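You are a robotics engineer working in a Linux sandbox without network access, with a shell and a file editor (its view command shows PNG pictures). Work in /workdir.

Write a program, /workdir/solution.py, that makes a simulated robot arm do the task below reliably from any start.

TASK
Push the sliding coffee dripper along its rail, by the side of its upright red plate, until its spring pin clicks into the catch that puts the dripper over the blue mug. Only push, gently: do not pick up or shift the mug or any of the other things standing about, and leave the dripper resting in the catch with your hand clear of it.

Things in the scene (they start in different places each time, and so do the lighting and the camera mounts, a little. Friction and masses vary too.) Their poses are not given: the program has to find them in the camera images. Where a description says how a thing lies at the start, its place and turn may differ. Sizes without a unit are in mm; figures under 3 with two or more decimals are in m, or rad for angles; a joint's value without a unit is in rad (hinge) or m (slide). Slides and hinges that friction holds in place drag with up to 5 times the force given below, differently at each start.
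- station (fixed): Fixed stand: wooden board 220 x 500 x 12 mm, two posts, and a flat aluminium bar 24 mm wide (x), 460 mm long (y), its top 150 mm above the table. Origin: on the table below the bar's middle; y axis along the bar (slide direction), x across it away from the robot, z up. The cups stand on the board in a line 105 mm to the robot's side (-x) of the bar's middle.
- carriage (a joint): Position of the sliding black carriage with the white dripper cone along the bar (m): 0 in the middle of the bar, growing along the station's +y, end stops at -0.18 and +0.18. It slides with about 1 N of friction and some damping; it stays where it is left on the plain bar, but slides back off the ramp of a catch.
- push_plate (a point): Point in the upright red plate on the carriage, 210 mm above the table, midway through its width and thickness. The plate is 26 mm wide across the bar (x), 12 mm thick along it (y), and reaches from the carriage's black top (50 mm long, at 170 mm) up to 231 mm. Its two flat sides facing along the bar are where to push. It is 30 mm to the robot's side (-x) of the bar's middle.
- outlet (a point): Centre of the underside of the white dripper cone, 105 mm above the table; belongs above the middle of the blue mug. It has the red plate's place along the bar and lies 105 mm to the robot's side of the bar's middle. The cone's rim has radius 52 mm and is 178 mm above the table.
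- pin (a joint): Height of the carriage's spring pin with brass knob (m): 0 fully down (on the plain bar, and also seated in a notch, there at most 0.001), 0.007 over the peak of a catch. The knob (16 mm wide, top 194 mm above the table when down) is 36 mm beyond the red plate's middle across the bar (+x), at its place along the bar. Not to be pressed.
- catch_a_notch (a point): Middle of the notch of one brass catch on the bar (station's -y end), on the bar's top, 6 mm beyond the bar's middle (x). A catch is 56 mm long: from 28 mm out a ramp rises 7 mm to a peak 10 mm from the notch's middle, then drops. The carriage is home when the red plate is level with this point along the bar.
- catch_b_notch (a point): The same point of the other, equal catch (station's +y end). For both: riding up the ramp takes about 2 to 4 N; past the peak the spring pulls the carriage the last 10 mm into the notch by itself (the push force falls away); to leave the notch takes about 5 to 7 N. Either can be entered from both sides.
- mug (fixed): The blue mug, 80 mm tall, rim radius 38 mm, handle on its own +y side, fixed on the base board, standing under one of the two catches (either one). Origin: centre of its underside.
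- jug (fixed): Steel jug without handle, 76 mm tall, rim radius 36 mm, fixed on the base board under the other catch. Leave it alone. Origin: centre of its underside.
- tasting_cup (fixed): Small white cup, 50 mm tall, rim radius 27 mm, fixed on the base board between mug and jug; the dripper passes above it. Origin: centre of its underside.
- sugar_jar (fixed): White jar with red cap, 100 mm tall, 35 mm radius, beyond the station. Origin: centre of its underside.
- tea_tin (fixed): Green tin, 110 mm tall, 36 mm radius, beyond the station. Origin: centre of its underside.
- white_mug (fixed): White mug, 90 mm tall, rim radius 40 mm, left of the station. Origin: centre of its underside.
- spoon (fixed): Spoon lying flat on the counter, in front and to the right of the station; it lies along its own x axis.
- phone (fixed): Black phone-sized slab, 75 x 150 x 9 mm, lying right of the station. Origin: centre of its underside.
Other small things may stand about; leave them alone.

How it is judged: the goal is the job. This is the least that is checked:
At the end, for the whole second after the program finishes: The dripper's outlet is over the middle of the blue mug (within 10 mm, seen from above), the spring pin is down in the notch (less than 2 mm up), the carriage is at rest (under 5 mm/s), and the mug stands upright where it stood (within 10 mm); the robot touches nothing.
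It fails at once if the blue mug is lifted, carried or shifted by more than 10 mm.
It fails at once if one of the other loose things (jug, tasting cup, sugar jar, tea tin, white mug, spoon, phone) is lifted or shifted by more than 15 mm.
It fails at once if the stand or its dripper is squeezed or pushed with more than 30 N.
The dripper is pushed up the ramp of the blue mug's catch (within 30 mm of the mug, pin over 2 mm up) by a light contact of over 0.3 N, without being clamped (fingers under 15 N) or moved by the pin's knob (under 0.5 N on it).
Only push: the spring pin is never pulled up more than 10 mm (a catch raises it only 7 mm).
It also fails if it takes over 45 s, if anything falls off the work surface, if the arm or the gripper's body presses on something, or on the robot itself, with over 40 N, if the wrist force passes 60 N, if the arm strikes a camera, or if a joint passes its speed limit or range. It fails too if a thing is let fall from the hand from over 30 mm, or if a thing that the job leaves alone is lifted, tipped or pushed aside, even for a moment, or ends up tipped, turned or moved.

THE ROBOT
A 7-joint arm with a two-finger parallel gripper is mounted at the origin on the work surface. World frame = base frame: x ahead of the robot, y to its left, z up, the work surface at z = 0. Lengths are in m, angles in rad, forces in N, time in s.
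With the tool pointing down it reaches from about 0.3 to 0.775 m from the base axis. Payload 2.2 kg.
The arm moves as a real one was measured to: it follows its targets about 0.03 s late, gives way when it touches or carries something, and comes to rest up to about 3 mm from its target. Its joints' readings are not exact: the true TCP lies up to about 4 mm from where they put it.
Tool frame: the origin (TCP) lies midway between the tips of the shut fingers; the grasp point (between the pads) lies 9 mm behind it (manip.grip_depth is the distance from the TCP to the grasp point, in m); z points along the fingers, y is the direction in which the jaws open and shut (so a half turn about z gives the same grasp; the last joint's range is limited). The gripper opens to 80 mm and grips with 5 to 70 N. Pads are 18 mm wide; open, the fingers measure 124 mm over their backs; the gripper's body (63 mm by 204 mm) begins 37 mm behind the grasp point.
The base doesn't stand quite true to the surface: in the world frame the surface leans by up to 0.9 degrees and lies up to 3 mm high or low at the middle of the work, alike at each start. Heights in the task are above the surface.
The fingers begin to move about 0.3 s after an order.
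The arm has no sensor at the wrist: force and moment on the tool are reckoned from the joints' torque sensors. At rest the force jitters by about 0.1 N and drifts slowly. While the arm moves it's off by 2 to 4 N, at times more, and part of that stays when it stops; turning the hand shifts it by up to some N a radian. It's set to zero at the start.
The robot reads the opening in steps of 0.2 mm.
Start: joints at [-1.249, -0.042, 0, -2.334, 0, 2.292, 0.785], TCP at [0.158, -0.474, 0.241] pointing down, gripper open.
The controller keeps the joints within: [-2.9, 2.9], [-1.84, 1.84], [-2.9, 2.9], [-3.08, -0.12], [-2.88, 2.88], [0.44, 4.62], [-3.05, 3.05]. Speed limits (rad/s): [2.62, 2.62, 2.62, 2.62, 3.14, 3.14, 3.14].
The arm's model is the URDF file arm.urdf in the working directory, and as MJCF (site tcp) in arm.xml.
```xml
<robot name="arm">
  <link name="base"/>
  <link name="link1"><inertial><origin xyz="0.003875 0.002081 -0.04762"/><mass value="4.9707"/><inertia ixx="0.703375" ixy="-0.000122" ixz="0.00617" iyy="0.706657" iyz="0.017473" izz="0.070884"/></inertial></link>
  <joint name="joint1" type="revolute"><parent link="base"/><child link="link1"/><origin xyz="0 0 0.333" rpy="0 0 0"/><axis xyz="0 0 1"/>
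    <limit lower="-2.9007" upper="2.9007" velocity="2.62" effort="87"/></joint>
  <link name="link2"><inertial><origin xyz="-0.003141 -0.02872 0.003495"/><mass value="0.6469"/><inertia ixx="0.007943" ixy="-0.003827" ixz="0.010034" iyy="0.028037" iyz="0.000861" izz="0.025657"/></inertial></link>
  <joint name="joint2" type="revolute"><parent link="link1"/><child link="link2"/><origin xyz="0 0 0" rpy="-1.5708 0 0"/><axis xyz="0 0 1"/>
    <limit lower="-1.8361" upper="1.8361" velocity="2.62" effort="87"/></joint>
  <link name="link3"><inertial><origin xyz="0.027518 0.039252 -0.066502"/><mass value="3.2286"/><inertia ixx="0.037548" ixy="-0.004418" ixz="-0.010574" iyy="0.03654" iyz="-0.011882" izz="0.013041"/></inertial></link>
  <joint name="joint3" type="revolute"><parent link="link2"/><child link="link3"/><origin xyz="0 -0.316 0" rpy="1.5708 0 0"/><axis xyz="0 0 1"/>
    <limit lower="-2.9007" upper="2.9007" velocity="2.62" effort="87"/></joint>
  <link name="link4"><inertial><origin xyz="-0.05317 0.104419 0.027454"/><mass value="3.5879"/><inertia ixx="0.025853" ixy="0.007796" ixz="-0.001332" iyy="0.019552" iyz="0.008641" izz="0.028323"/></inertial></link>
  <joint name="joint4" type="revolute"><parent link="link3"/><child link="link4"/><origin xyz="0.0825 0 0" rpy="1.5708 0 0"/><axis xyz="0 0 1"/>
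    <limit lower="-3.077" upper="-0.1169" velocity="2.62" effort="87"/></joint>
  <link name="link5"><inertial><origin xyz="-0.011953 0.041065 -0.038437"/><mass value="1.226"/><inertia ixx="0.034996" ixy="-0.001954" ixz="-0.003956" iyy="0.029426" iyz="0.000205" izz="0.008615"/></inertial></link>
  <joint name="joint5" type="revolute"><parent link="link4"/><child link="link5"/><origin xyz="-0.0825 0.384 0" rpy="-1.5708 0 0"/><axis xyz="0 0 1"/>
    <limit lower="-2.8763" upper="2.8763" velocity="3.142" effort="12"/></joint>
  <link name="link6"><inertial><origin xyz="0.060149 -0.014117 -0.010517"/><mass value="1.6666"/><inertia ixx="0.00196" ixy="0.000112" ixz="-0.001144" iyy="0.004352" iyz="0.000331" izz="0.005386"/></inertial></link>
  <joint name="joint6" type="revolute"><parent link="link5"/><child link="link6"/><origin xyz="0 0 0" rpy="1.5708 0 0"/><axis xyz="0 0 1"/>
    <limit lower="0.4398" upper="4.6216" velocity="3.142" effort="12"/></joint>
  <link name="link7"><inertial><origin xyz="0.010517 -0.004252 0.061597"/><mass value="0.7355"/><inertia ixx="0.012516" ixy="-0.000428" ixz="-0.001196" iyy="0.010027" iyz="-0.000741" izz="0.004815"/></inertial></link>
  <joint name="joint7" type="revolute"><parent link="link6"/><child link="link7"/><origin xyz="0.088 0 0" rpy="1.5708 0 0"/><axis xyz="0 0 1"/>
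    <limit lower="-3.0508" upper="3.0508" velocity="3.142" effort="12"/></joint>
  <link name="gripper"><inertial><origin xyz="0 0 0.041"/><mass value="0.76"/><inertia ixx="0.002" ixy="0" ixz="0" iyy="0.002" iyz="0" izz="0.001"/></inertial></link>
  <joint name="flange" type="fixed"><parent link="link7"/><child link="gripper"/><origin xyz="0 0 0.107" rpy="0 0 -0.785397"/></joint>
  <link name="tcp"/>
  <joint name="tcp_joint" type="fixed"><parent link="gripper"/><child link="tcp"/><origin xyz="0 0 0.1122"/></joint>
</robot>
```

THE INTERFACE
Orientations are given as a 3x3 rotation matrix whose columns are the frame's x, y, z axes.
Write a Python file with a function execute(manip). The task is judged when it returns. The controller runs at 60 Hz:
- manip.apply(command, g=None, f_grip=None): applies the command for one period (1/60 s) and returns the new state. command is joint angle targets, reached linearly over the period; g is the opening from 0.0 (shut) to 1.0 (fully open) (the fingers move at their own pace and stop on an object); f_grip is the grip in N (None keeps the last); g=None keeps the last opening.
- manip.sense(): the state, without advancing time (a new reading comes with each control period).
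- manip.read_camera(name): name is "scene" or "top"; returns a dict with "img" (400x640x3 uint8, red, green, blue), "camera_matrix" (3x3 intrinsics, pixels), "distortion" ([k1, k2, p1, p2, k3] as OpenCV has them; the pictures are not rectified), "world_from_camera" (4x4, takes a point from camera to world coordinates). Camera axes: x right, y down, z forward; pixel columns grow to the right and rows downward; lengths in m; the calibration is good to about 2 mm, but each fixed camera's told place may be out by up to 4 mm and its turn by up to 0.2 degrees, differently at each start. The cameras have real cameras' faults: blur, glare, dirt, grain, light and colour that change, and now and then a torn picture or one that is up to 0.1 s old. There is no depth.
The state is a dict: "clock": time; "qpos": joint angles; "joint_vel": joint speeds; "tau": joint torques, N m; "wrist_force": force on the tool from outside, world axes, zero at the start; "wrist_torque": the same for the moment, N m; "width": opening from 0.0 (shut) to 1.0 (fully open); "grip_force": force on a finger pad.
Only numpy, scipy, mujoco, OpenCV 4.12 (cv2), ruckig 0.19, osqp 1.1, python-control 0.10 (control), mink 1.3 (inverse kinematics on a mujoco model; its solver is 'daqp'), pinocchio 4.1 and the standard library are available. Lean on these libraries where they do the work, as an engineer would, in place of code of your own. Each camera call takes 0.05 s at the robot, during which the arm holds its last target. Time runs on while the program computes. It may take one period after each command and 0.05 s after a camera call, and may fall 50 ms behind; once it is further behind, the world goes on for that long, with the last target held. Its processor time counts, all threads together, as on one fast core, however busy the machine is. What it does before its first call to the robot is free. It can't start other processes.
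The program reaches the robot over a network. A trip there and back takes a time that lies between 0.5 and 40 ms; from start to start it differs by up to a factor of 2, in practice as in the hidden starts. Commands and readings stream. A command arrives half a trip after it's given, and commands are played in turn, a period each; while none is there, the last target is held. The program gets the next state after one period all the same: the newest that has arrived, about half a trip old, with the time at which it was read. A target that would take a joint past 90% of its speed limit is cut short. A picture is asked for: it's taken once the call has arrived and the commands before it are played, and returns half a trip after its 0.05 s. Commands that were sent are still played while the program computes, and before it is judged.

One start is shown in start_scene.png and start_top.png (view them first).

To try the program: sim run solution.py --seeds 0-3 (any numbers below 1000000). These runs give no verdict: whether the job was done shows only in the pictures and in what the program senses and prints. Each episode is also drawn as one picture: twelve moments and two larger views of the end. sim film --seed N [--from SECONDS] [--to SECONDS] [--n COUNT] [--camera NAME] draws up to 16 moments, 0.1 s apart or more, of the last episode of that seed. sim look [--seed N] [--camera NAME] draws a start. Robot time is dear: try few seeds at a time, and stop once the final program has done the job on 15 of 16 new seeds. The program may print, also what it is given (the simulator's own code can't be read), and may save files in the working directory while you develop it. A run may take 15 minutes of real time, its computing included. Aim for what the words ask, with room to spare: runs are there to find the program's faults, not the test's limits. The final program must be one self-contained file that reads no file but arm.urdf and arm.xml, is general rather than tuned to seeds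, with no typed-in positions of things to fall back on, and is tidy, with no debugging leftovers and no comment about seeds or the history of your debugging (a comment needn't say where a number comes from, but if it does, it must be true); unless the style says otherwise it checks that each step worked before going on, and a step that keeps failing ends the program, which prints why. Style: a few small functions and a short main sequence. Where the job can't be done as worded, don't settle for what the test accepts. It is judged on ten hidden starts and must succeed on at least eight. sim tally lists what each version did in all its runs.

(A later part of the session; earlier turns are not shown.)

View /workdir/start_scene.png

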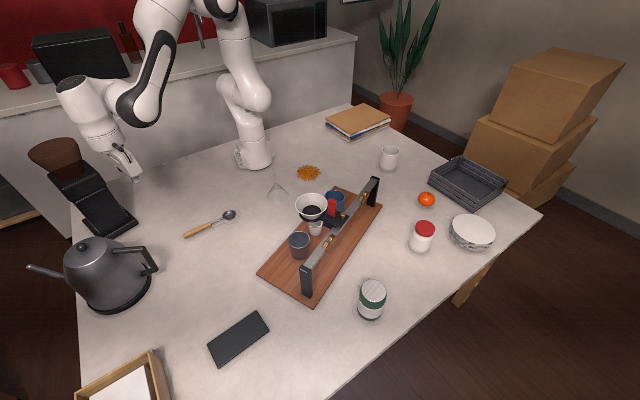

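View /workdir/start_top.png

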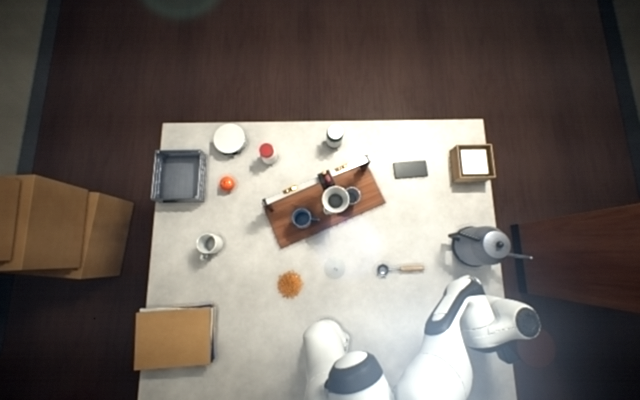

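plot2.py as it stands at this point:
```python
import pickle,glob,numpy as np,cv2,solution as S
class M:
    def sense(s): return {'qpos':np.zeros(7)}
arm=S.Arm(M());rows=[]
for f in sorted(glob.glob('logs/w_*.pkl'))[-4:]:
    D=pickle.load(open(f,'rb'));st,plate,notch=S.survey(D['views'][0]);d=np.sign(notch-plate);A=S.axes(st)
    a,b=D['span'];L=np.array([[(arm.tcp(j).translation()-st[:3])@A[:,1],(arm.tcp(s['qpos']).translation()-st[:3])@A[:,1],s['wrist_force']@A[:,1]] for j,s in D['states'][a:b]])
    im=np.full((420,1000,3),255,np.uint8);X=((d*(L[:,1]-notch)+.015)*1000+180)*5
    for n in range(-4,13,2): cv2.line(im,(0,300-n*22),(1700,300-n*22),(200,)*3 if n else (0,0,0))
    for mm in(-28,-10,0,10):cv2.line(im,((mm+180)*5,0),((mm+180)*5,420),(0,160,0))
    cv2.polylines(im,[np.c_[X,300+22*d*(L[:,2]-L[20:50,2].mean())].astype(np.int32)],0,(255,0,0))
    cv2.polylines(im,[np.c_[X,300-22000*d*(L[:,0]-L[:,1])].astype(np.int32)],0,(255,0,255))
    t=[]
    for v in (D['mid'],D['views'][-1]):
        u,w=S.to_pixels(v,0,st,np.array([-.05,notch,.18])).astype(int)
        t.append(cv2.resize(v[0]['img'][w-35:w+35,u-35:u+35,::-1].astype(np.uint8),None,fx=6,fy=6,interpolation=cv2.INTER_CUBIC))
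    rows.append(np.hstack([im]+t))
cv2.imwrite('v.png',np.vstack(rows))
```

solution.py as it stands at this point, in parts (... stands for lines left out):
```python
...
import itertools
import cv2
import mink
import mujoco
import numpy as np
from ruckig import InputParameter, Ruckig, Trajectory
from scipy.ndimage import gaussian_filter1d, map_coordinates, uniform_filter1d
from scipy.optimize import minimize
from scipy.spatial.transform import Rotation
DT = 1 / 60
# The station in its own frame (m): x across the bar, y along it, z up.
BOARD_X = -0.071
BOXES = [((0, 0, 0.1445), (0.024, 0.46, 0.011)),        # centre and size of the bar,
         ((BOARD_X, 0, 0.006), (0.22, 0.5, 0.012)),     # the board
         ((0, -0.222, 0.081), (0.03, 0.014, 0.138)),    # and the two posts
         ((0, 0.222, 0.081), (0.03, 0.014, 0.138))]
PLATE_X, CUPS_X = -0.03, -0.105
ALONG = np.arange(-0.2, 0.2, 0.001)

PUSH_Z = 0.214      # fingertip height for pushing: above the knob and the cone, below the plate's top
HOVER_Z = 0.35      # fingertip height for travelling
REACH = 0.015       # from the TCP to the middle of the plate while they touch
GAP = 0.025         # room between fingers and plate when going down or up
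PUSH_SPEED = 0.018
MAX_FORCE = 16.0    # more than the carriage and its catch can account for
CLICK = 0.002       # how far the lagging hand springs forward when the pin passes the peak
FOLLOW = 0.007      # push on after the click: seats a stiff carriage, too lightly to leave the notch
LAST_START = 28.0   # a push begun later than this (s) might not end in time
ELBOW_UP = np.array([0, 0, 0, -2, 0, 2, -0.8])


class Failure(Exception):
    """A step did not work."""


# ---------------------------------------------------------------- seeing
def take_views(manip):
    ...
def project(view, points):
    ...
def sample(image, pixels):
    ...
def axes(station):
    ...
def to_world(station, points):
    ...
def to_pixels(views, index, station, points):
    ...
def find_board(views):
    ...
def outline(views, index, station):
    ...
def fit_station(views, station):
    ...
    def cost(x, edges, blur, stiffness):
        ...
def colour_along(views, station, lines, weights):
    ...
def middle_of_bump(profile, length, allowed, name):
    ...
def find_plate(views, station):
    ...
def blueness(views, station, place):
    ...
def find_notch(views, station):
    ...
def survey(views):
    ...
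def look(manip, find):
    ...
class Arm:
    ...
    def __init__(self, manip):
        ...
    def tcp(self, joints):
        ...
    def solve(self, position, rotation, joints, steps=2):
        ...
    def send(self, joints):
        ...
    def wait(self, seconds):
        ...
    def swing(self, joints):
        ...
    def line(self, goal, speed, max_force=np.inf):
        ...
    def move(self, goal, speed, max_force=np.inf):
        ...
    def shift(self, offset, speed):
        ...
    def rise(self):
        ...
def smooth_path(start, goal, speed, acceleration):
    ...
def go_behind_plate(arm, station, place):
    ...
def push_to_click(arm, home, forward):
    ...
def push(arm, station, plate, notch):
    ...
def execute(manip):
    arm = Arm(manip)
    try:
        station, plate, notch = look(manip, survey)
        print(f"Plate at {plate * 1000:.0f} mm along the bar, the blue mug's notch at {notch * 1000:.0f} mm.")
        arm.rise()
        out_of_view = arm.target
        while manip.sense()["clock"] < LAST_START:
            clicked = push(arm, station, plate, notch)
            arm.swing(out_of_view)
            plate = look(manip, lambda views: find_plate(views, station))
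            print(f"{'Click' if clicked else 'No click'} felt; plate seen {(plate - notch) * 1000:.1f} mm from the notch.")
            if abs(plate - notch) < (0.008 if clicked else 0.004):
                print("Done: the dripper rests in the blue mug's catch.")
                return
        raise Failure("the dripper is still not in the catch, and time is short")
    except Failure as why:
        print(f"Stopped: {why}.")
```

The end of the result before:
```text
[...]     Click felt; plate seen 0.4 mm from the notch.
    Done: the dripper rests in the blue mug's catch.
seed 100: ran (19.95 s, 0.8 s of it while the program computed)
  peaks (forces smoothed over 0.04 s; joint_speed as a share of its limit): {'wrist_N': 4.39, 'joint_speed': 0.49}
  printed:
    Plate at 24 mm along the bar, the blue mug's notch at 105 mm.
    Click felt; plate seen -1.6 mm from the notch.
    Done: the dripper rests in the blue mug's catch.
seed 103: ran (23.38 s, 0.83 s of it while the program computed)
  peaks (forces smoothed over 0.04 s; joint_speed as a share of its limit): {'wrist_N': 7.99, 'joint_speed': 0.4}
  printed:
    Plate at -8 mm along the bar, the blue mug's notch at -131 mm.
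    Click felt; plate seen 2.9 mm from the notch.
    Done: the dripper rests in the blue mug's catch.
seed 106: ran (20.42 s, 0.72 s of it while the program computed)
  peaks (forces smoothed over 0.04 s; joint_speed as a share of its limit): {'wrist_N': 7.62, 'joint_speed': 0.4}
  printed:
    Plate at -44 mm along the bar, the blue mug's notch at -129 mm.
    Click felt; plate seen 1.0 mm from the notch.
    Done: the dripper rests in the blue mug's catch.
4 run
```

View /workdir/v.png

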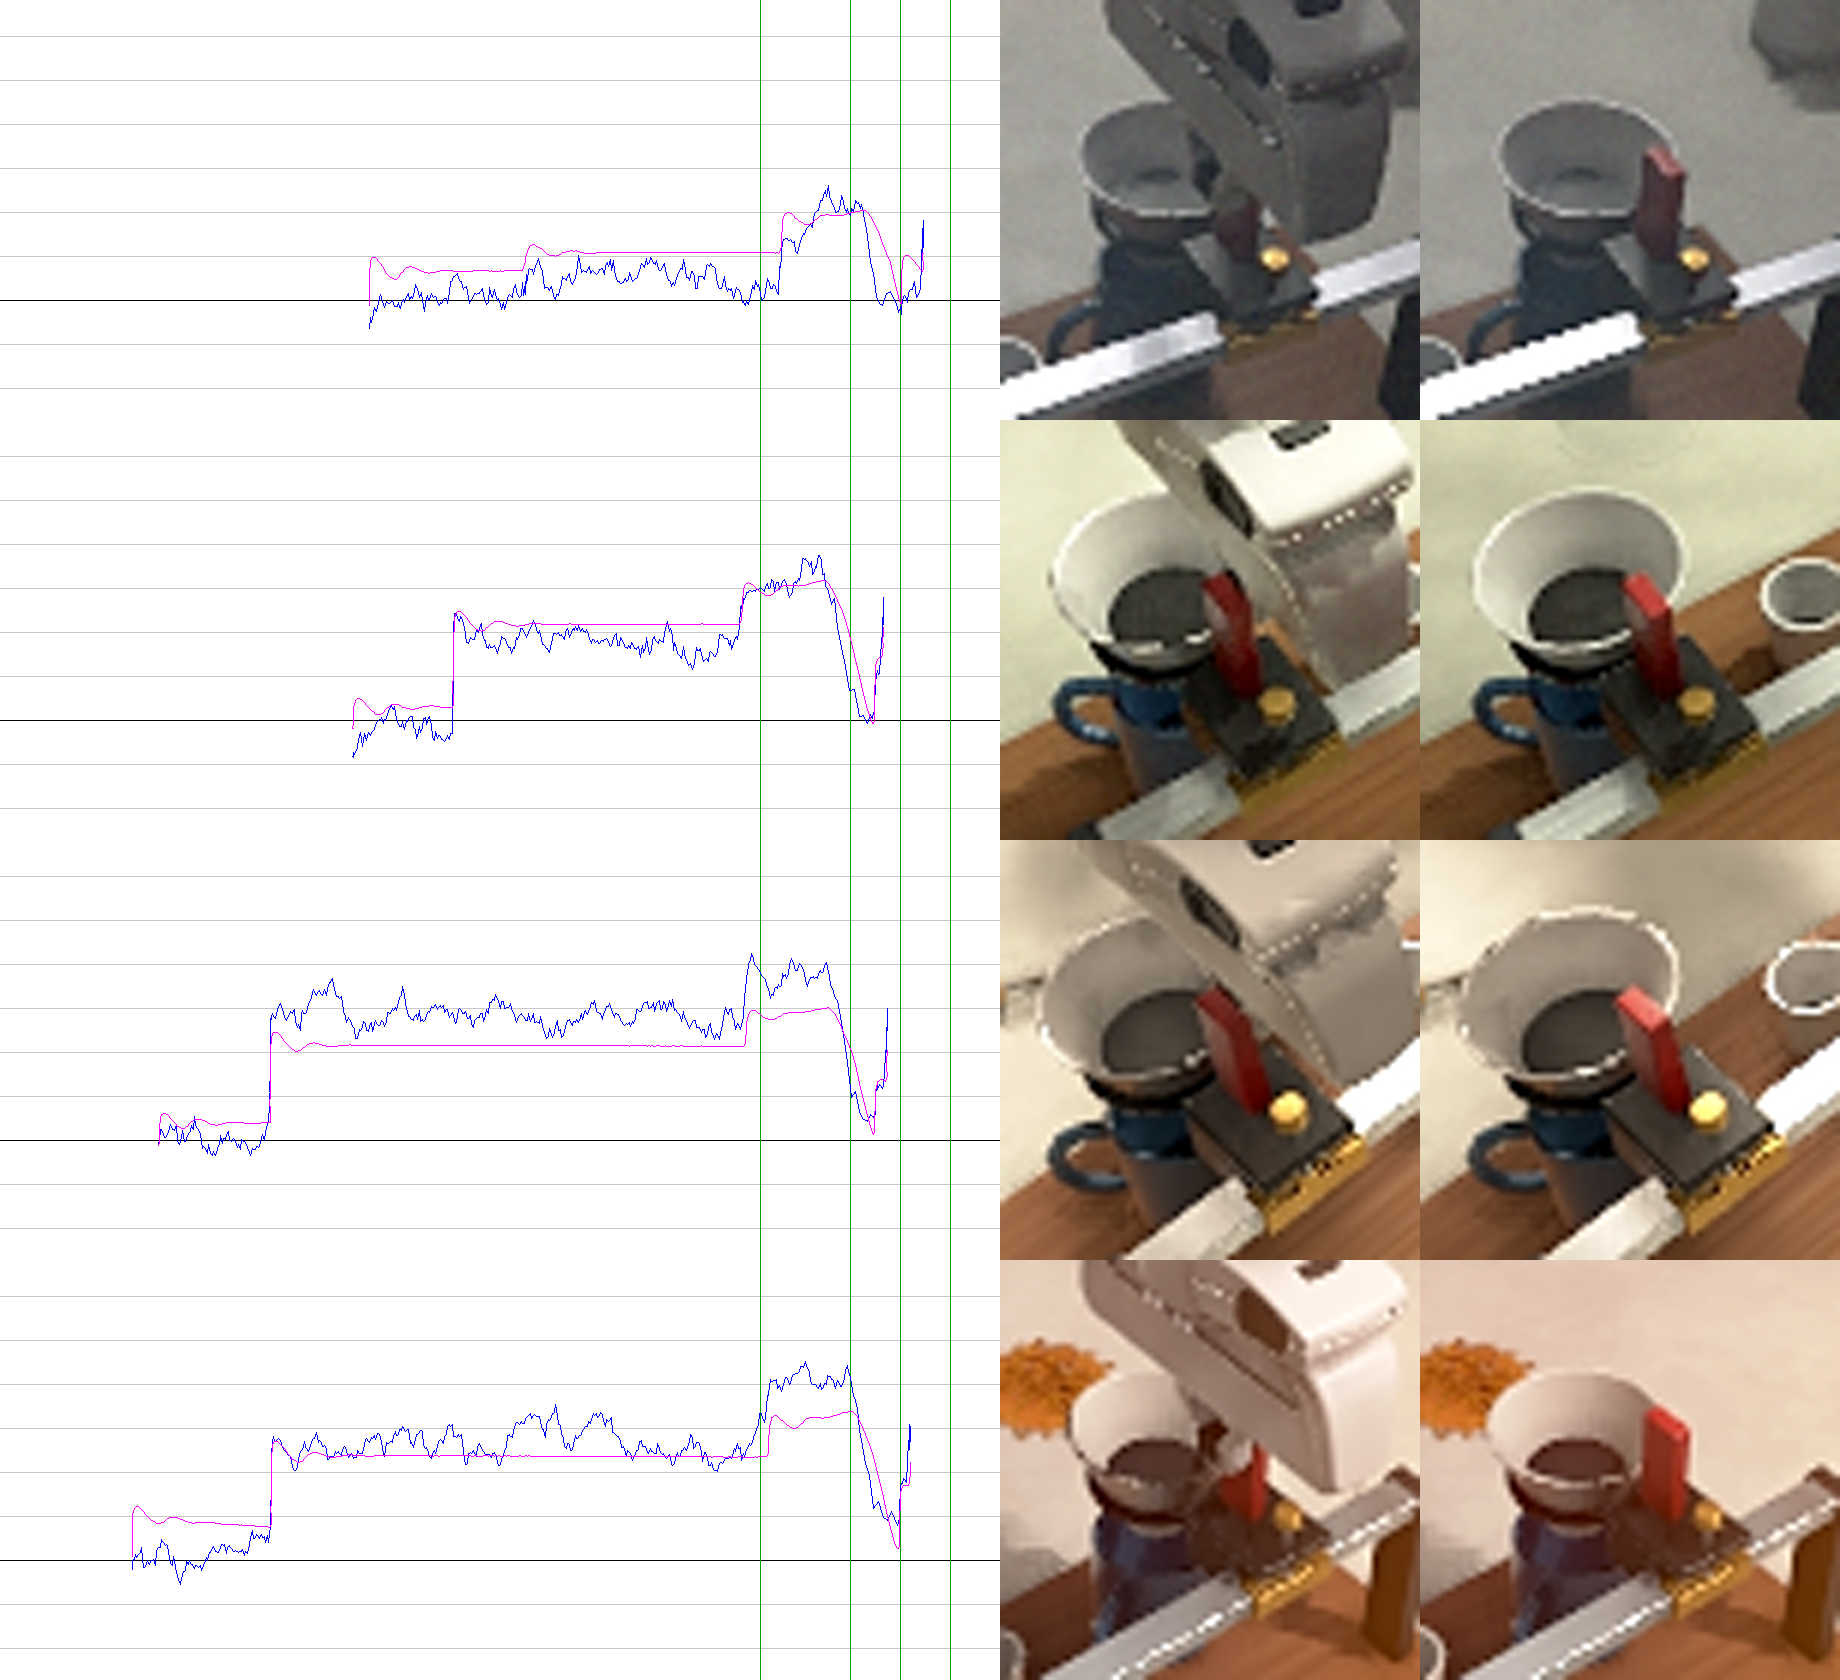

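```bash
cd /workdir; python3 - <<'E'
s=open('solution.py').read()
s=s.replace('''z up.
BOARD_X''','''z up.
# The board's offset, the bar's thickness and the posts were measured in camera pictures.
BOARD_X''')
s=s.replace("ALONG = np.arange(-0.2, 0.2, 0.001)\n","ALONG = np.arange(-0.2, 0.2, 0.001)                     # places sampled along the bar\n")
s=s.replace("0, 2, -0.8])\n","0, 2, -0.8])      # first guess for the inverse kinematics\n")
s=s.replace('''            print(f"{'Click' if clicked else 'No click'} felt; plate seen {(plate - notch) * 1000:.1f} mm from the notch.")
            if abs(plate - notch) <''','''            miss = abs(plate - notch)
            print(f"{'Click' if clicked else 'No click'} felt; plate seen {miss * 1000:.1f} mm from the notch.")
            if miss <''')
open('solution.py','w').write(s)
E
cat > ends.py <<'E'
import cv2,sys,numpy as np,re
fs=re.findall(r'picture: (\S+)',open(sys.argv[1]).read())
t=[cv2.resize(cv2.imread(f)[675:][90:370,np.r_[150:450,760:1060]],None,fx=1.5,fy=1.5,interpolation=cv2.INTER_CUBIC) for f in fs]
cv2.imwrite('v.png',np.vstack([np.hstack(t[i:i+2]) for i in range(0,len(t),2)]))
E
sed -n '1,40p;215,330p' solution.py; sim run solution.py --seeds 200-207 > r2.txt; grep -v drawn r2.txt; python3 ends.py r2.txt
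```

View /workdir/v.png

```text
"""Push the coffee dripper along its rail until it clicks into the catch over the blue mug."""
import itertools

import cv2
import mink
import mujoco
import numpy as np
from ruckig import InputParameter, Ruckig, Trajectory
from scipy.ndimage import gaussian_filter1d, map_coordinates, uniform_filter1d
from scipy.optimize import minimize
from scipy.spatial.transform import Rotation

DT = 1 / 60

# The station in its own frame (m): x across the bar, y along it, z up.
# The board's offset, the bar's thickness and the posts were measured in camera pictures.
BOARD_X = -0.071
BOXES = [((0, 0, 0.1445), (0.024, 0.46, 0.011)),        # centre and size of the bar,
         ((BOARD_X, 0, 0.006), (0.22, 0.5, 0.012)),     # the board
         ((0, -0.222, 0.081), (0.03, 0.014, 0.138)),    # and the two posts
         ((0, 0.222, 0.081), (0.03, 0.014, 0.138))]
PLATE_X, CUPS_X = -0.03, -0.105
ALONG = np.arange(-0.2, 0.2, 0.001)                     # places sampled along the bar

PUSH_Z = 0.214      # fingertip height for pushing: above the knob and the cone, below the plate's top
HOVER_Z = 0.35      # fingertip height for travelling
REACH = 0.015       # from the TCP to the middle of the plate while they touch
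GAP = 0.025         # room between fingers and plate when going down or up
PUSH_SPEED = 0.018
MAX_FORCE = 16.0    # more than the carriage and its catch can account for
CLICK = 0.002       # how far the lagging hand springs forward when the pin passes the peak
FOLLOW = 0.007      # push on after the click: seats a stiff carriage, too lightly to leave the notch
LAST_START = 28.0   # a push begun later than this (s) might not end in time
ELBOW_UP = np.array([0, 0, 0, -2, 0, 2, -0.8])      # first guess for the inverse kinematics


class Failure(Exception):
    """A step did not work."""



    def tcp(self, joints):
        self.model.update(joints)
        return self.model.get_transform_frame_to_world("tcp", "site")

    def solve(self, position, rotation, joints, steps=2):
        self.model.update(joints)
        self.task.set_target(mink.SE3.from_rotation_and_translation(rotation, position))
        for _ in range(steps):
            self.model.integrate_inplace(mink.solve_ik(self.model, [self.task], 1.0, "daqp", damping=1e-6), 1.0)
        if np.linalg.norm(self.task.compute_error(self.model)) > 0.002:
            raise Failure("the arm cannot reach the plate")
        return self.model.q

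    def send(self, joints):
        self.target = joints
        self.state = self.manip.apply(joints, g=0.0, f_grip=5.0)

    def wait(self, seconds):
        for _ in range(round(seconds / DT)):
            self.send(self.target)

    def swing(self, joints):
        for q in smooth_path(self.target, joints, 1.2, 2.5):
            self.send(q)

    def line(self, goal, speed, max_force=np.inf):
        """Move the TCP straight to goal, yielding its target and measured position after each period."""
        start, force = self.tcp(self.target), np.array(self.state["wrist_force"])
        way = goal - start.translation()
        length = max(np.linalg.norm(way), 1e-6)
        for distance in smooth_path([0.0], [length], speed, 0.4):
            position = start.translation() + way * distance / length
            self.send(self.solve(position, start.rotation(), self.target))
            if np.linalg.norm(self.state["wrist_force"] - force) > max_force:
                raise Failure("the hand met too much resistance")
            yield position, self.tcp(self.state["qpos"]).translation()

    def move(self, goal, speed, max_force=np.inf):
        for _ in self.line(goal, speed, max_force):
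            pass

    def shift(self, offset, speed):
        self.move(self.tcp(self.target).translation() + offset, speed)

    def rise(self):
        self.shift([0, 0, HOVER_Z - self.tcp(self.target).translation()[2]], 0.2)


def smooth_path(start, goal, speed, acceleration):
    """A jerk-limited move from rest to rest, one point per control period."""
    n = len(start)
    request, path = InputParameter(n), Trajectory(n)
    request.current_position, request.target_position = list(start), list(goal)
    request.max_velocity, request.max_acceleration = [speed] * n, [acceleration] * n
    request.max_jerk = [8 * acceleration] * n
    Ruckig(n).calculate(request, path)
    return [np.array(path.at_time(min(t, path.duration))[0]) for t in np.arange(DT, path.duration + DT, DT)]


# ---------------------------------------------------------------- the job

def go_behind_plate(arm, station, place):
    """Lower the shut fingers at this place along the bar, their flat sides facing along it."""
    across, along, up = axes(station).T
    pointing_down = mink.SO3.from_matrix(np.c_[along, across, -up])
    arm.swing(arm.solve(to_world(station, [PLATE_X, place, HOVER_Z]), pointing_down, ELBOW_UP, steps=30))
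    arm.wait(0.2)
    if arm.state["width"] > 0.05:
        raise Failure("the fingers did not shut")
    arm.move(to_world(station, [PLATE_X, place, PUSH_Z]), 0.08, MAX_FORCE)
    arm.wait(0.2)


def push_to_click(arm, home, forward):
    """Push towards home, the TCP's place with the carriage in the notch; tell whether the pin clicked.

    The arm gives way under load, so its lag behind the target shows the push force,
    with less noise than the wrist force does. The lag falls away past the catch's peak.
    """
    greatest_lag = -np.inf
    for target, actual in arm.line(home + 0.008 * forward, PUSH_SPEED, MAX_FORCE):
        if (home - actual) @ forward < 0.028:
            lag = (target - actual) @ forward
            greatest_lag = max(greatest_lag, lag)
            if lag < greatest_lag - CLICK:
                arm.shift(FOLLOW * forward, PUSH_SPEED)
                arm.wait(0.3)
                return True
    return False


def push(arm, station, plate, notch):
    """One push from the plate's place to the notch, ending with the hand raised; tell whether it clicked."""
    side = np.sign(notch - plate)
    forward = side * axes(station)[:, 1]
    try:
        go_behind_plate(arm, station, plate - side * (REACH + GAP))
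        return push_to_click(arm, to_world(station, [PLATE_X, notch - side * REACH, PUSH_Z]), forward)
    finally:
        arm.shift(-GAP * forward, 0.05)
        arm.rise()


def execute(manip):
    arm = Arm(manip)
    try:
        station, plate, notch = look(manip, survey)
        print(f"Plate at {plate * 1000:.0f} mm along the bar, the blue mug's notch at {notch * 1000:.0f} mm.")
        arm.rise()
        out_of_view = arm.target
        while manip.sense()["clock"] < LAST_START:
            clicked = push(arm, station, plate, notch)
            arm.swing(out_of_view)
            plate = look(manip, lambda views: find_plate(views, station))
            miss = abs(plate - notch)
seed 200: ran (22.49 s, 0.61 s of it while the program computed)
  peaks (forces smoothed over 0.04 s; joint_speed as a share of its limit): {'wrist_N': 6.96, 'joint_speed': 0.49}
  printed:
    Plate at -22 mm along the bar, the blue mug's notch at 113 mm.
    Click felt; plate seen 1.5 mm from the notch.
    Done: the dripper rests in the blue mug's catch.
seed 201: ran (21.82 s, 0.77 s of it while the program computed)
  peaks (forces smoothed over 0.04 s; joint_speed as a share of its limit): {'wrist_N': 7.49, 'joint_speed': 0.49}
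  printed:
    Plate at 7 mm along the bar, the blue mug's notch at 133 mm.
    Click felt; plate seen 0.5 mm from the notch.
    Done: the dripper rests in the blue mug's catch.
seed 202: ran (22.24 s, 0.71 s of it while the program computed)
  peaks (forces smoothed over 0.04 s; joint_speed as a share of its limit): {'wrist_N': 6.44, 'joint_speed': 0.4}
  printed:
    Plate at 4 mm along the bar, the blue mug's notch at -120 mm.
    Click felt; plate seen 0.1 mm from the notch.
    Done: the dripper rests in the blue mug's catch.
seed 203: ran (22.52 s, 0.71 s of it while the program computed)
  peaks (forces smoothed over 0.04 s; joint_speed as a share of its limit): {'wrist_N': 7.51, 'joint_speed': 0.49}
  printed:
    Plate at -7 mm along the bar, the blue mug's notch at 130 mm.
    Click felt; plate seen 3.6 mm from the notch.
    Done: the dripper rests in the blue mug's catch.
seed 204: ran (20.47 s, 0.7 s of it while the program computed)
  peaks (forces smoothed over 0.04 s; joint_speed as a share of its limit): {'wrist_N': 4.42, 'joint_speed': 0.5}
  printed:
    Plate at 28 mm along the bar, the blue mug's notch at 124 mm.
    Click felt; plate seen 3.2 mm from the notch.
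    Done: the dripper rests in the blue mug's catch.
seed 205: ran (20.06 s, 0.74 s of it while the program computed)
  peaks (forces smoothed over 0.04 s; joint_speed as a share of its limit): {'wrist_N': 6.04, 'joint_speed': 0.49}
  printed:
    Plate at 43 mm along the bar, the blue mug's notch at 133 mm.
    Click felt; plate seen 0.1 mm from the notch.
    Done: the dripper rests in the blue mug's catch.
seed 206: ran (23.16 s, 0.65 s of it while the program computed)
  peaks (forces smoothed over 0.04 s; joint_speed as a share of its limit): {'wrist_N': 6.25, 'joint_speed': 0.45}
  printed:
    Plate at 20 mm along the bar, the blue mug's notch at -133 mm.
    Click felt; plate seen 0.0 mm from the notch.
    Done: the dripper rests in the blue mug's catch.
seed 207: ran (21.27 s, 0.58 s of it while the program computed)
  peaks (forces smoothed over 0.04 s; joint_speed as a share of its limit): {'wrist_N': 7.58, 'joint_speed': 0.4}
  printed:
    Plate at -4 mm along the bar, the blue mug's notch at -119 mm.
    Click felt; plate seen 0.7 mm from the notch.
    Done: the dripper rests in the blue mug's catch.
8 run
```

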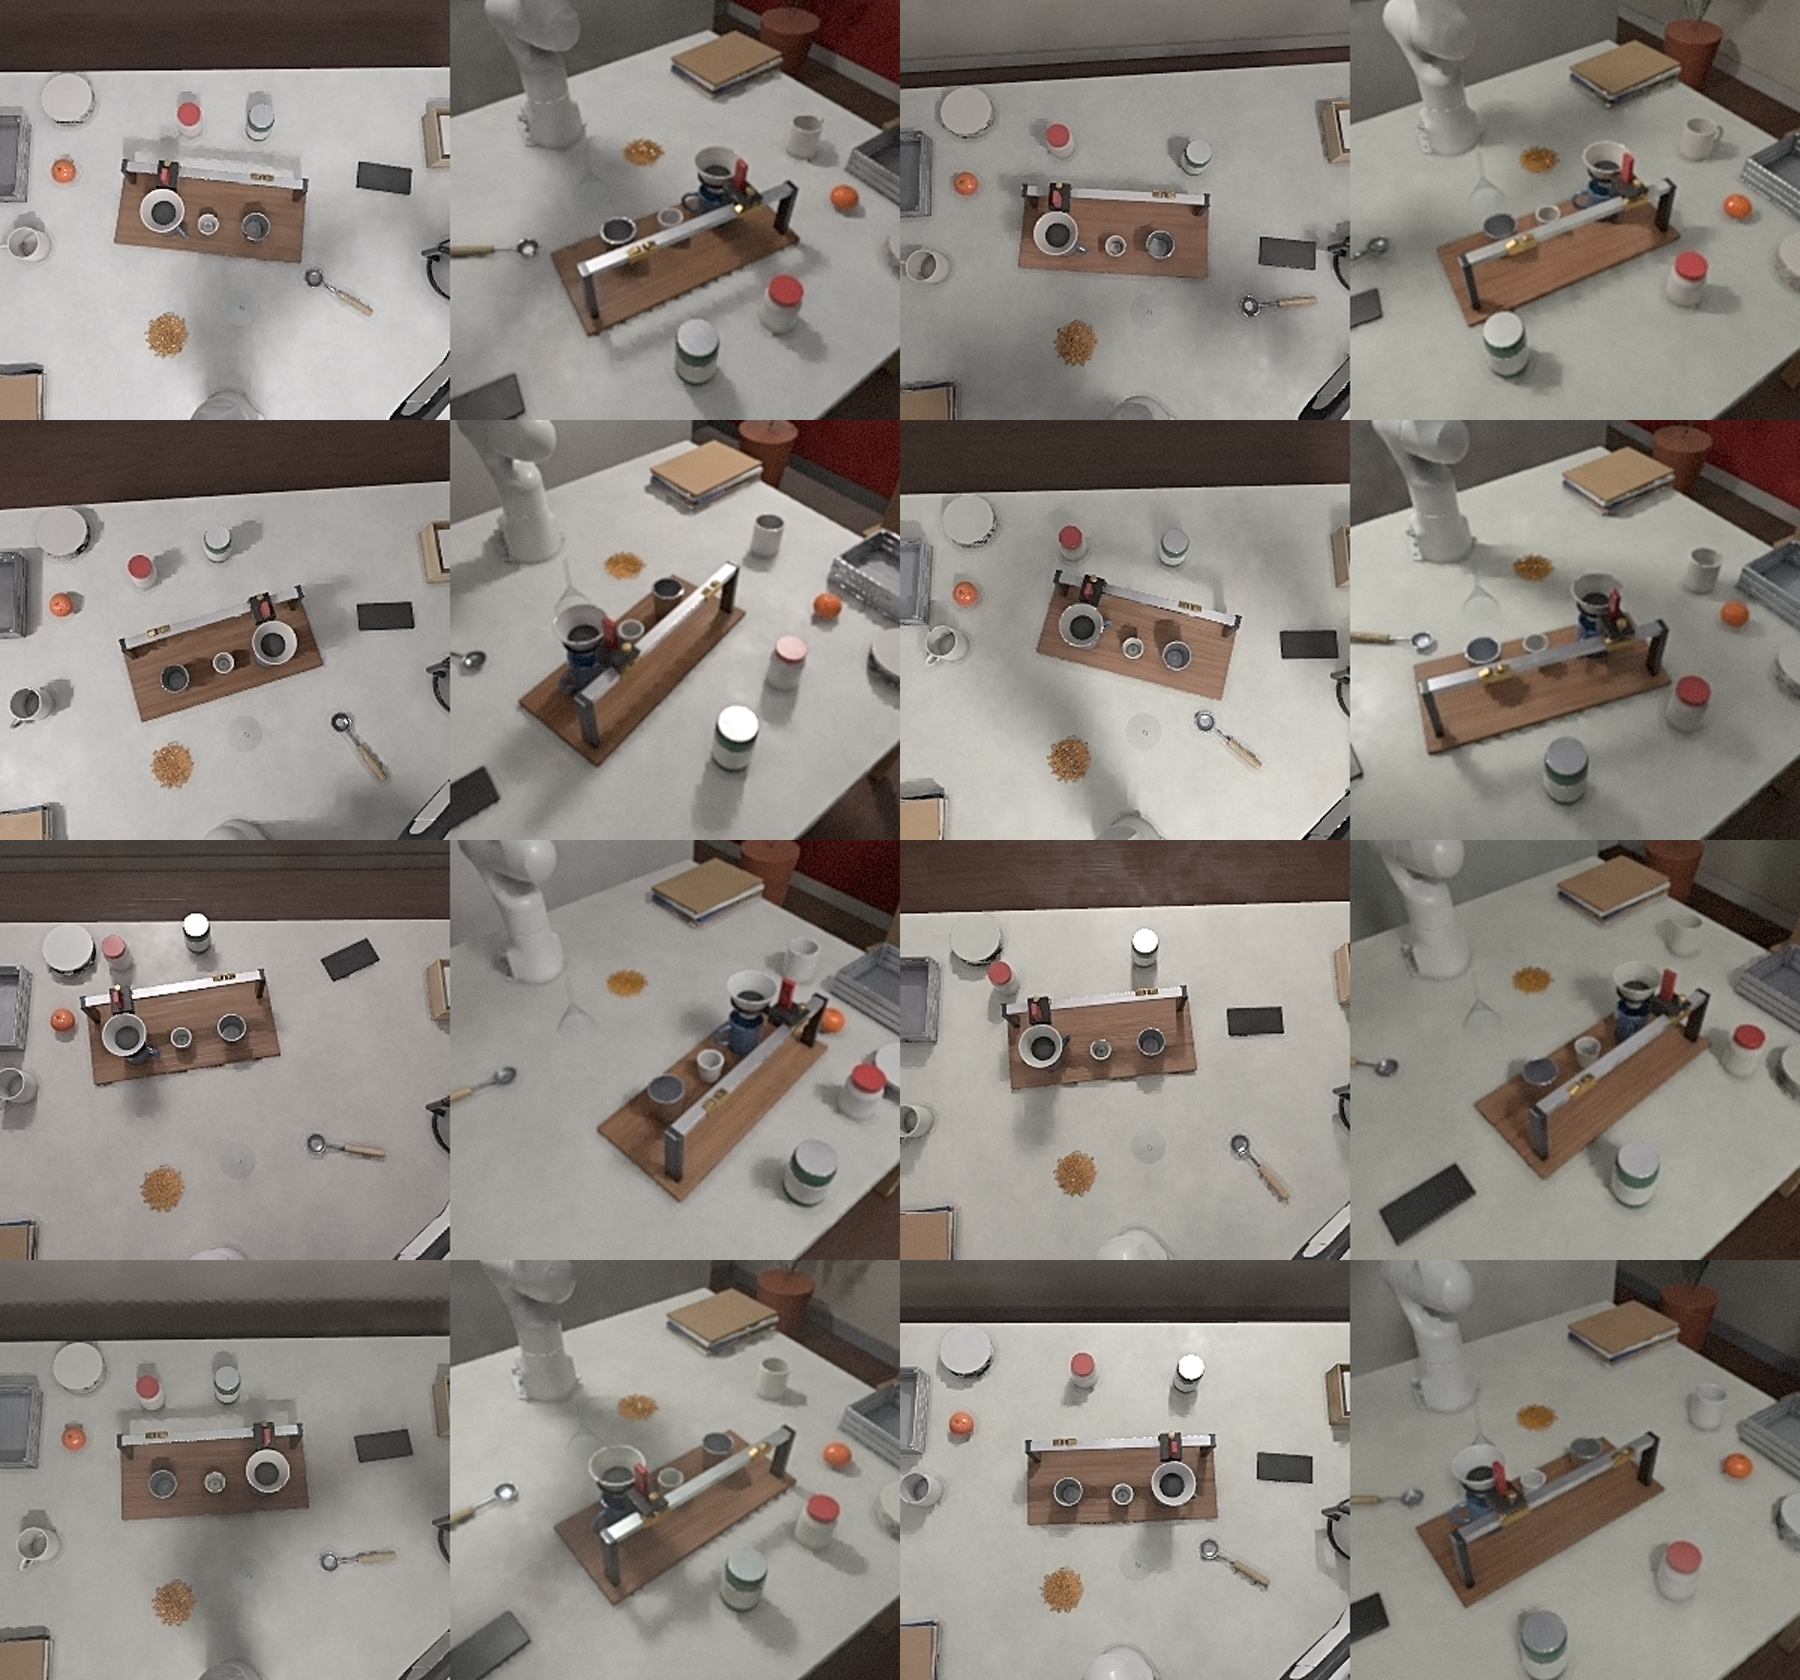

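```bash
cd /workdir; sim run solution.py --seeds 208-215 > r3.txt; grep -v drawn r3.txt; python3 ends.py r3.txt; mv v.png v_end.png; cat solution.py wrap.txt > exp.py; sim run exp.py --seeds 203-204 | grep -E "seed.*ran|Click"; sed -i 's/\[-4:\]/[-2:]/' plot2.py; python3 plot2.py; sim tally
```

View /workdir/v_end.png

View /workdir/v.png

```text
seed 208: ran (22.51 s, 0.74 s of it while the program computed)
  peaks (forces smoothed over 0.04 s; joint_speed as a share of its limit): {'wrist_N': 7.1, 'joint_speed': 0.45}
  printed:
    Plate at 29 mm along the bar, the blue mug's notch at -109 mm.
    Click felt; plate seen 0.5 mm from the notch.
    Done: the dripper rests in the blue mug's catch.
seed 209: ran (20.02 s, 0.63 s of it while the program computed)
  peaks (forces smoothed over 0.04 s; joint_speed as a share of its limit): {'wrist_N': 6.56, 'joint_speed': 0.49}
  printed:
    Plate at 21 mm along the bar, the blue mug's notch at 112 mm.
    Click felt; plate seen 0.7 mm from the notch.
    Done: the dripper rests in the blue mug's catch.
seed 210: ran (19.79 s, 0.63 s of it while the program computed)
  peaks (forces smoothed over 0.04 s; joint_speed as a share of its limit): {'wrist_N': 4.64, 'joint_speed': 0.48}
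  printed:
    Plate at 34 mm along the bar, the blue mug's notch at 121 mm.
    Click felt; plate seen 0.8 mm from the notch.
    Done: the dripper rests in the blue mug's catch.
seed 211: ran (18.76 s, 0.78 s of it while the program computed)
  peaks (forces smoothed over 0.04 s; joint_speed as a share of its limit): {'wrist_N': 4.1, 'joint_speed': 0.4}
  printed:
    Plate at -31 mm along the bar, the blue mug's notch at -101 mm.
    Click felt; plate seen 0.6 mm from the notch.
    Done: the dripper rests in the blue mug's catch.
seed 212: ran (20.32 s, 0.56 s of it while the program computed)
  peaks (forces smoothed over 0.04 s; joint_speed as a share of its limit): {'wrist_N': 6.72, 'joint_speed': 0.4}
  printed:
    Plate at -31 mm along the bar, the blue mug's notch at -131 mm.
    Click felt; plate seen 1.6 mm from the notch.
    Done: the dripper rests in the blue mug's catch.
seed 213: ran (19.33 s, 0.62 s of it while the program computed)
  peaks (forces smoothed over 0.04 s; joint_speed as a share of its limit): {'wrist_N': 4.09, 'joint_speed': 0.39}
  printed:
    Plate at -26 mm along the bar, the blue mug's notch at -107 mm.
    Click felt; plate seen 0.3 mm from the notch.
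    Done: the dripper rests in the blue mug's catch.
seed 214: ran (20.03 s, 0.74 s of it while the program computed)
  peaks (forces smoothed over 0.04 s; joint_speed as a share of its limit): {'wrist_N': 3.96, 'joint_speed': 0.4}
  printed:
    Plate at -31 mm along the bar, the blue mug's notch at -111 mm.
    Click felt; plate seen 5.1 mm from the notch.
    Done: the dripper rests in the blue mug's catch.
seed 215: ran (21.1 s, 0.74 s of it while the program computed)
  peaks (forces smoothed over 0.04 s; joint_speed as a share of its limit): {'wrist_N': 7.83, 'joint_speed': 0.4}
  printed:
    Plate at -35 mm along the bar, the blue mug's notch at -133 mm.
    Click felt; plate seen 3.6 mm from the notch.
    Done: the dripper rests in the blue mug's catch.
8 run
seed 203: ran (23.1 s, 0.64 s of it while the program computed)
    Click felt; plate seen 3.7 mm from the notch.
seed 204: ran (21.09 s, 0.7 s of it while the program computed)
    Click felt; plate seen 3.2 mm from the notch.
version 1, grab.py: 16 runs, on seeds 0-15; peak wrist force 0 N, highest fall 0 mm, largest shift of a thing to be left alone 0 mm
version 2, exp.py: 4 runs, on seeds 0-3; peak wrist force 8 N, highest fall 0 mm, largest shift of a thing to be left alone 0 mm
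version 3, exp.py: 4 runs, on seeds 20-23; peak wrist force 8 N, highest fall 0 mm, largest shift of a thing to be left alone 0 mm
version 4, solution.py: 8 runs, on seeds 100-107; peak wrist force 8 N, highest fall 0 mm, largest shift of a thing to be left alone 0 mm
version 5, exp.py: 4 runs, on seeds 22,100,103,106; peak wrist force 8 N, highest fall 0 mm, largest shift of a thing to be left alone 0 mm
version 6, solution.py as it stands: 16 runs, on seeds 200-215; peak wrist force 8 N, highest fall 0 mm, largest shift of a thing to be left alone 0 mm
version 7, exp.py: 2 runs, on seeds 203-204; peak wrist force 8 N, highest fall 0 mm, largest shift of a thing to be left alone 0 mm
```

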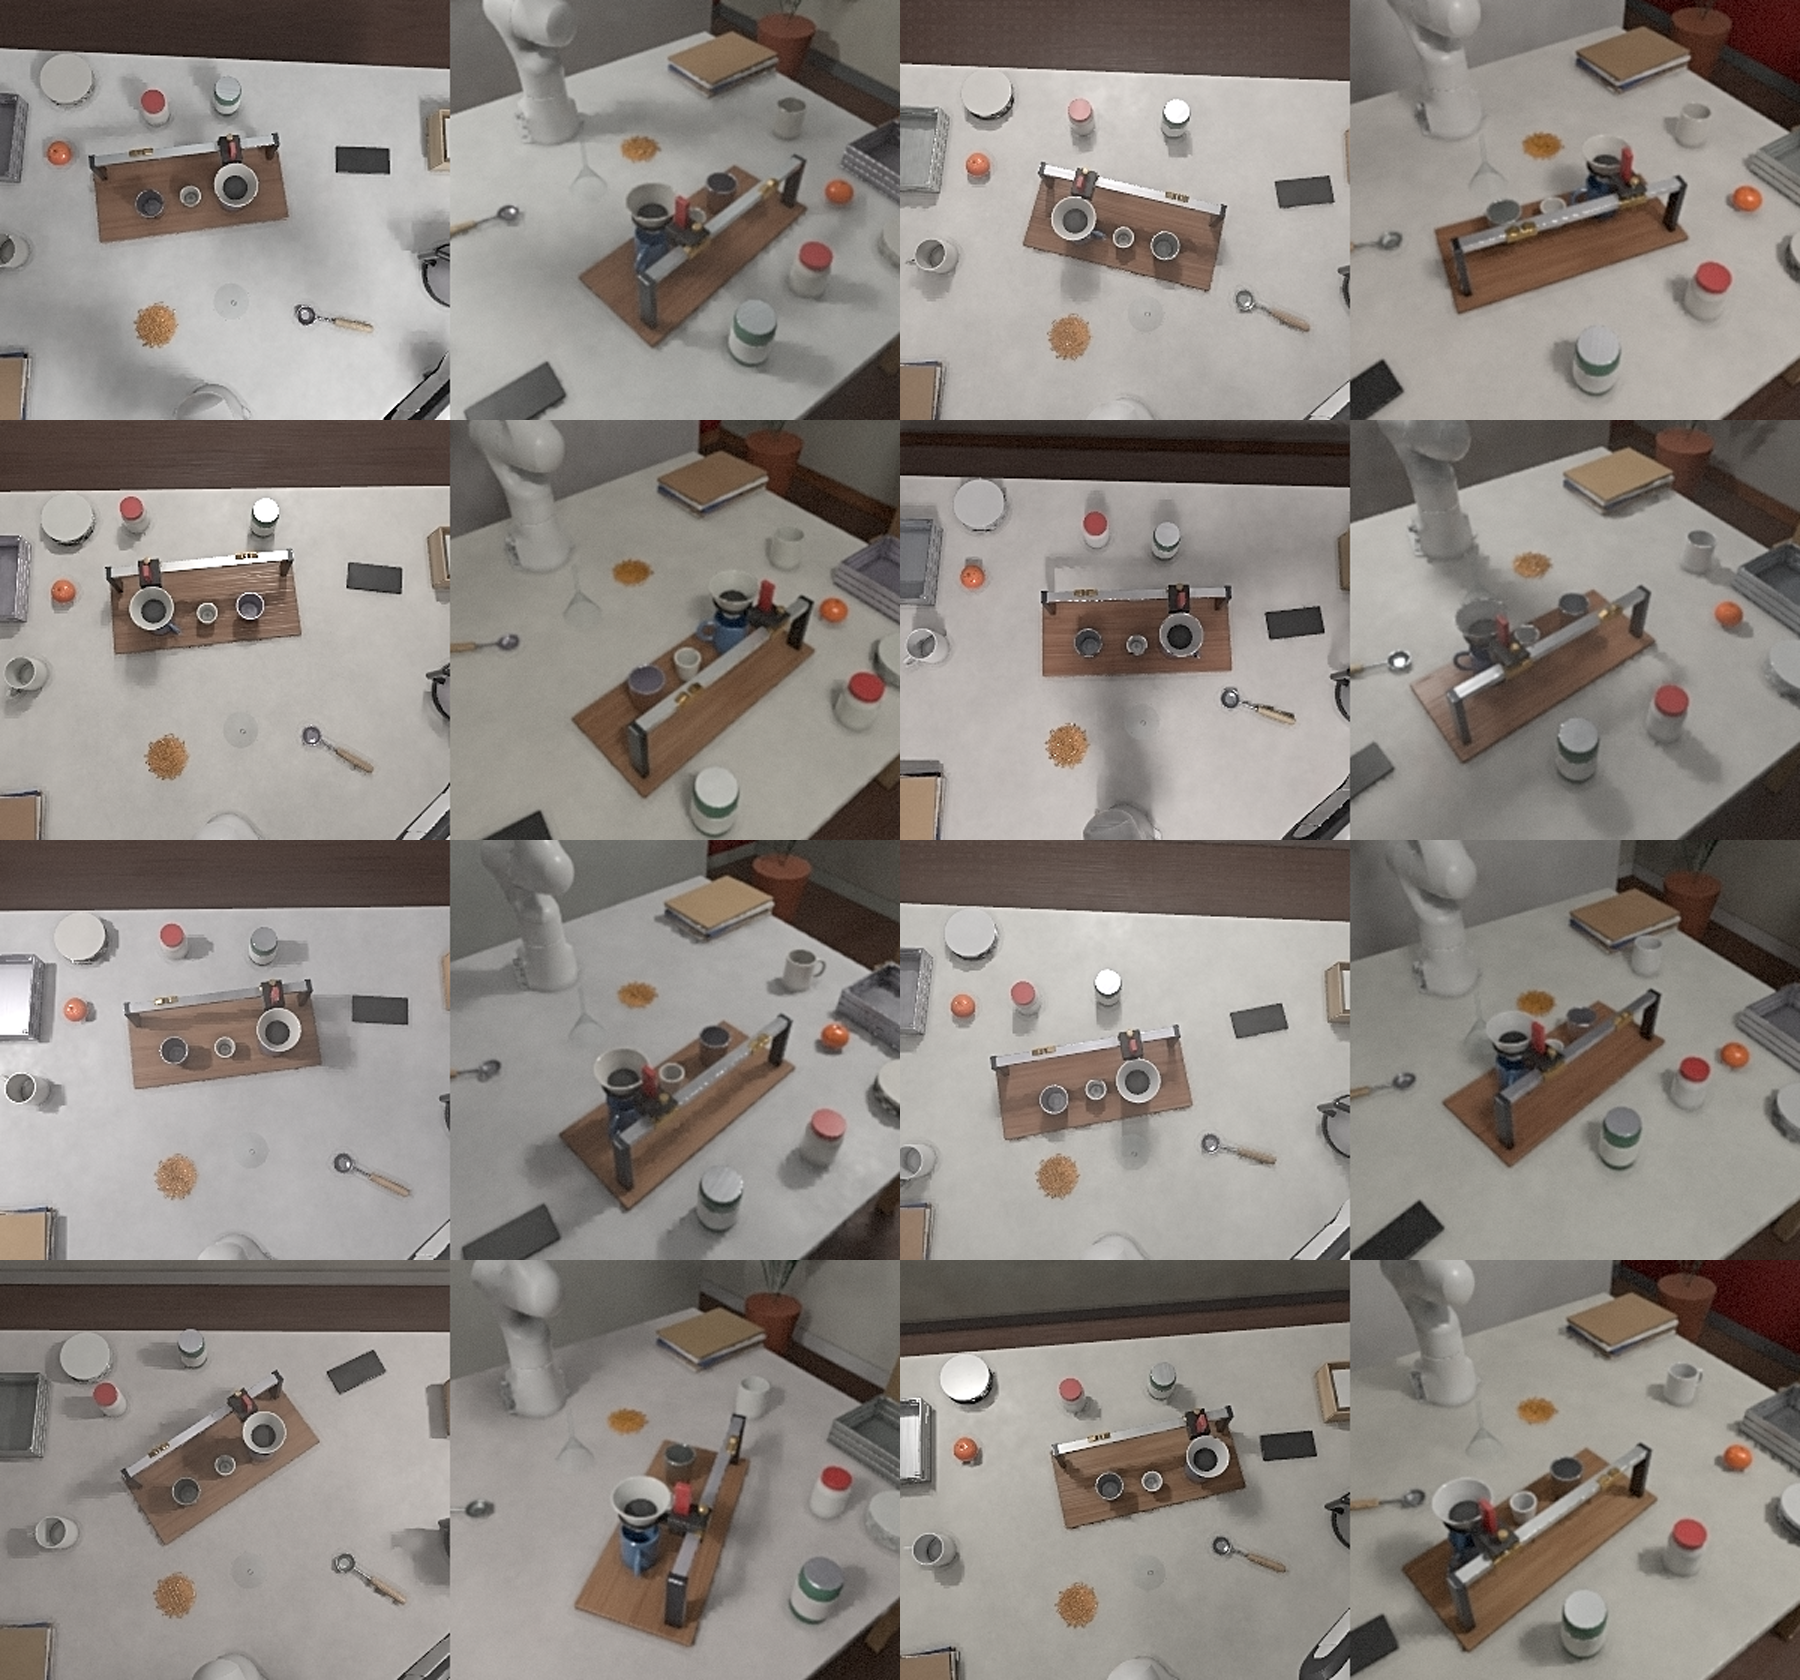

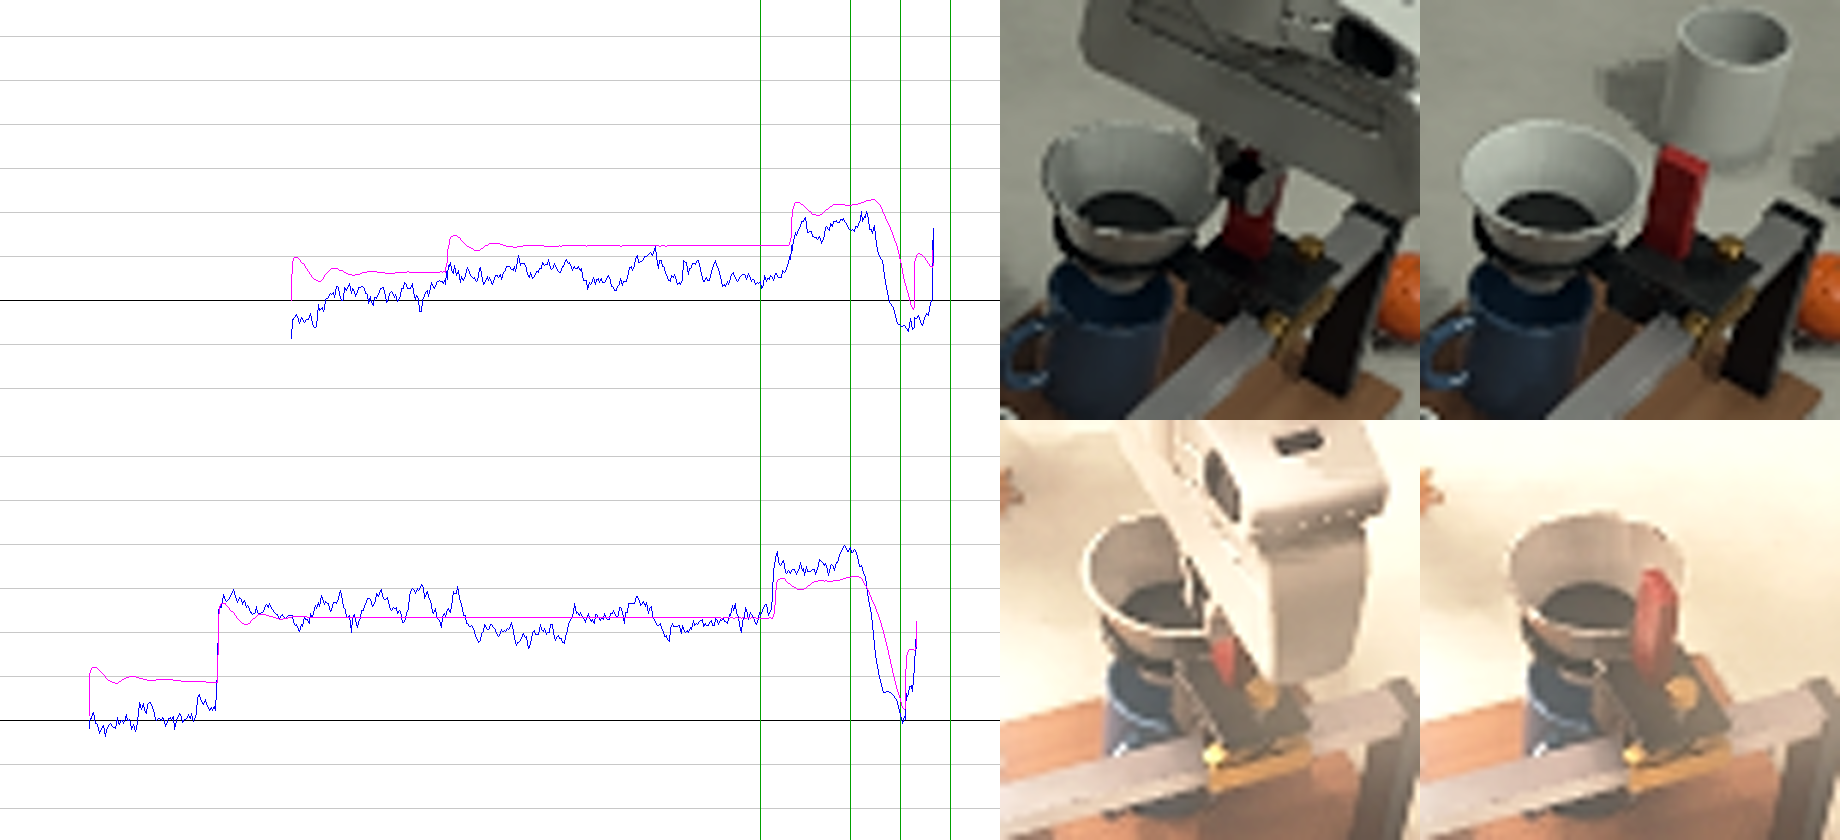

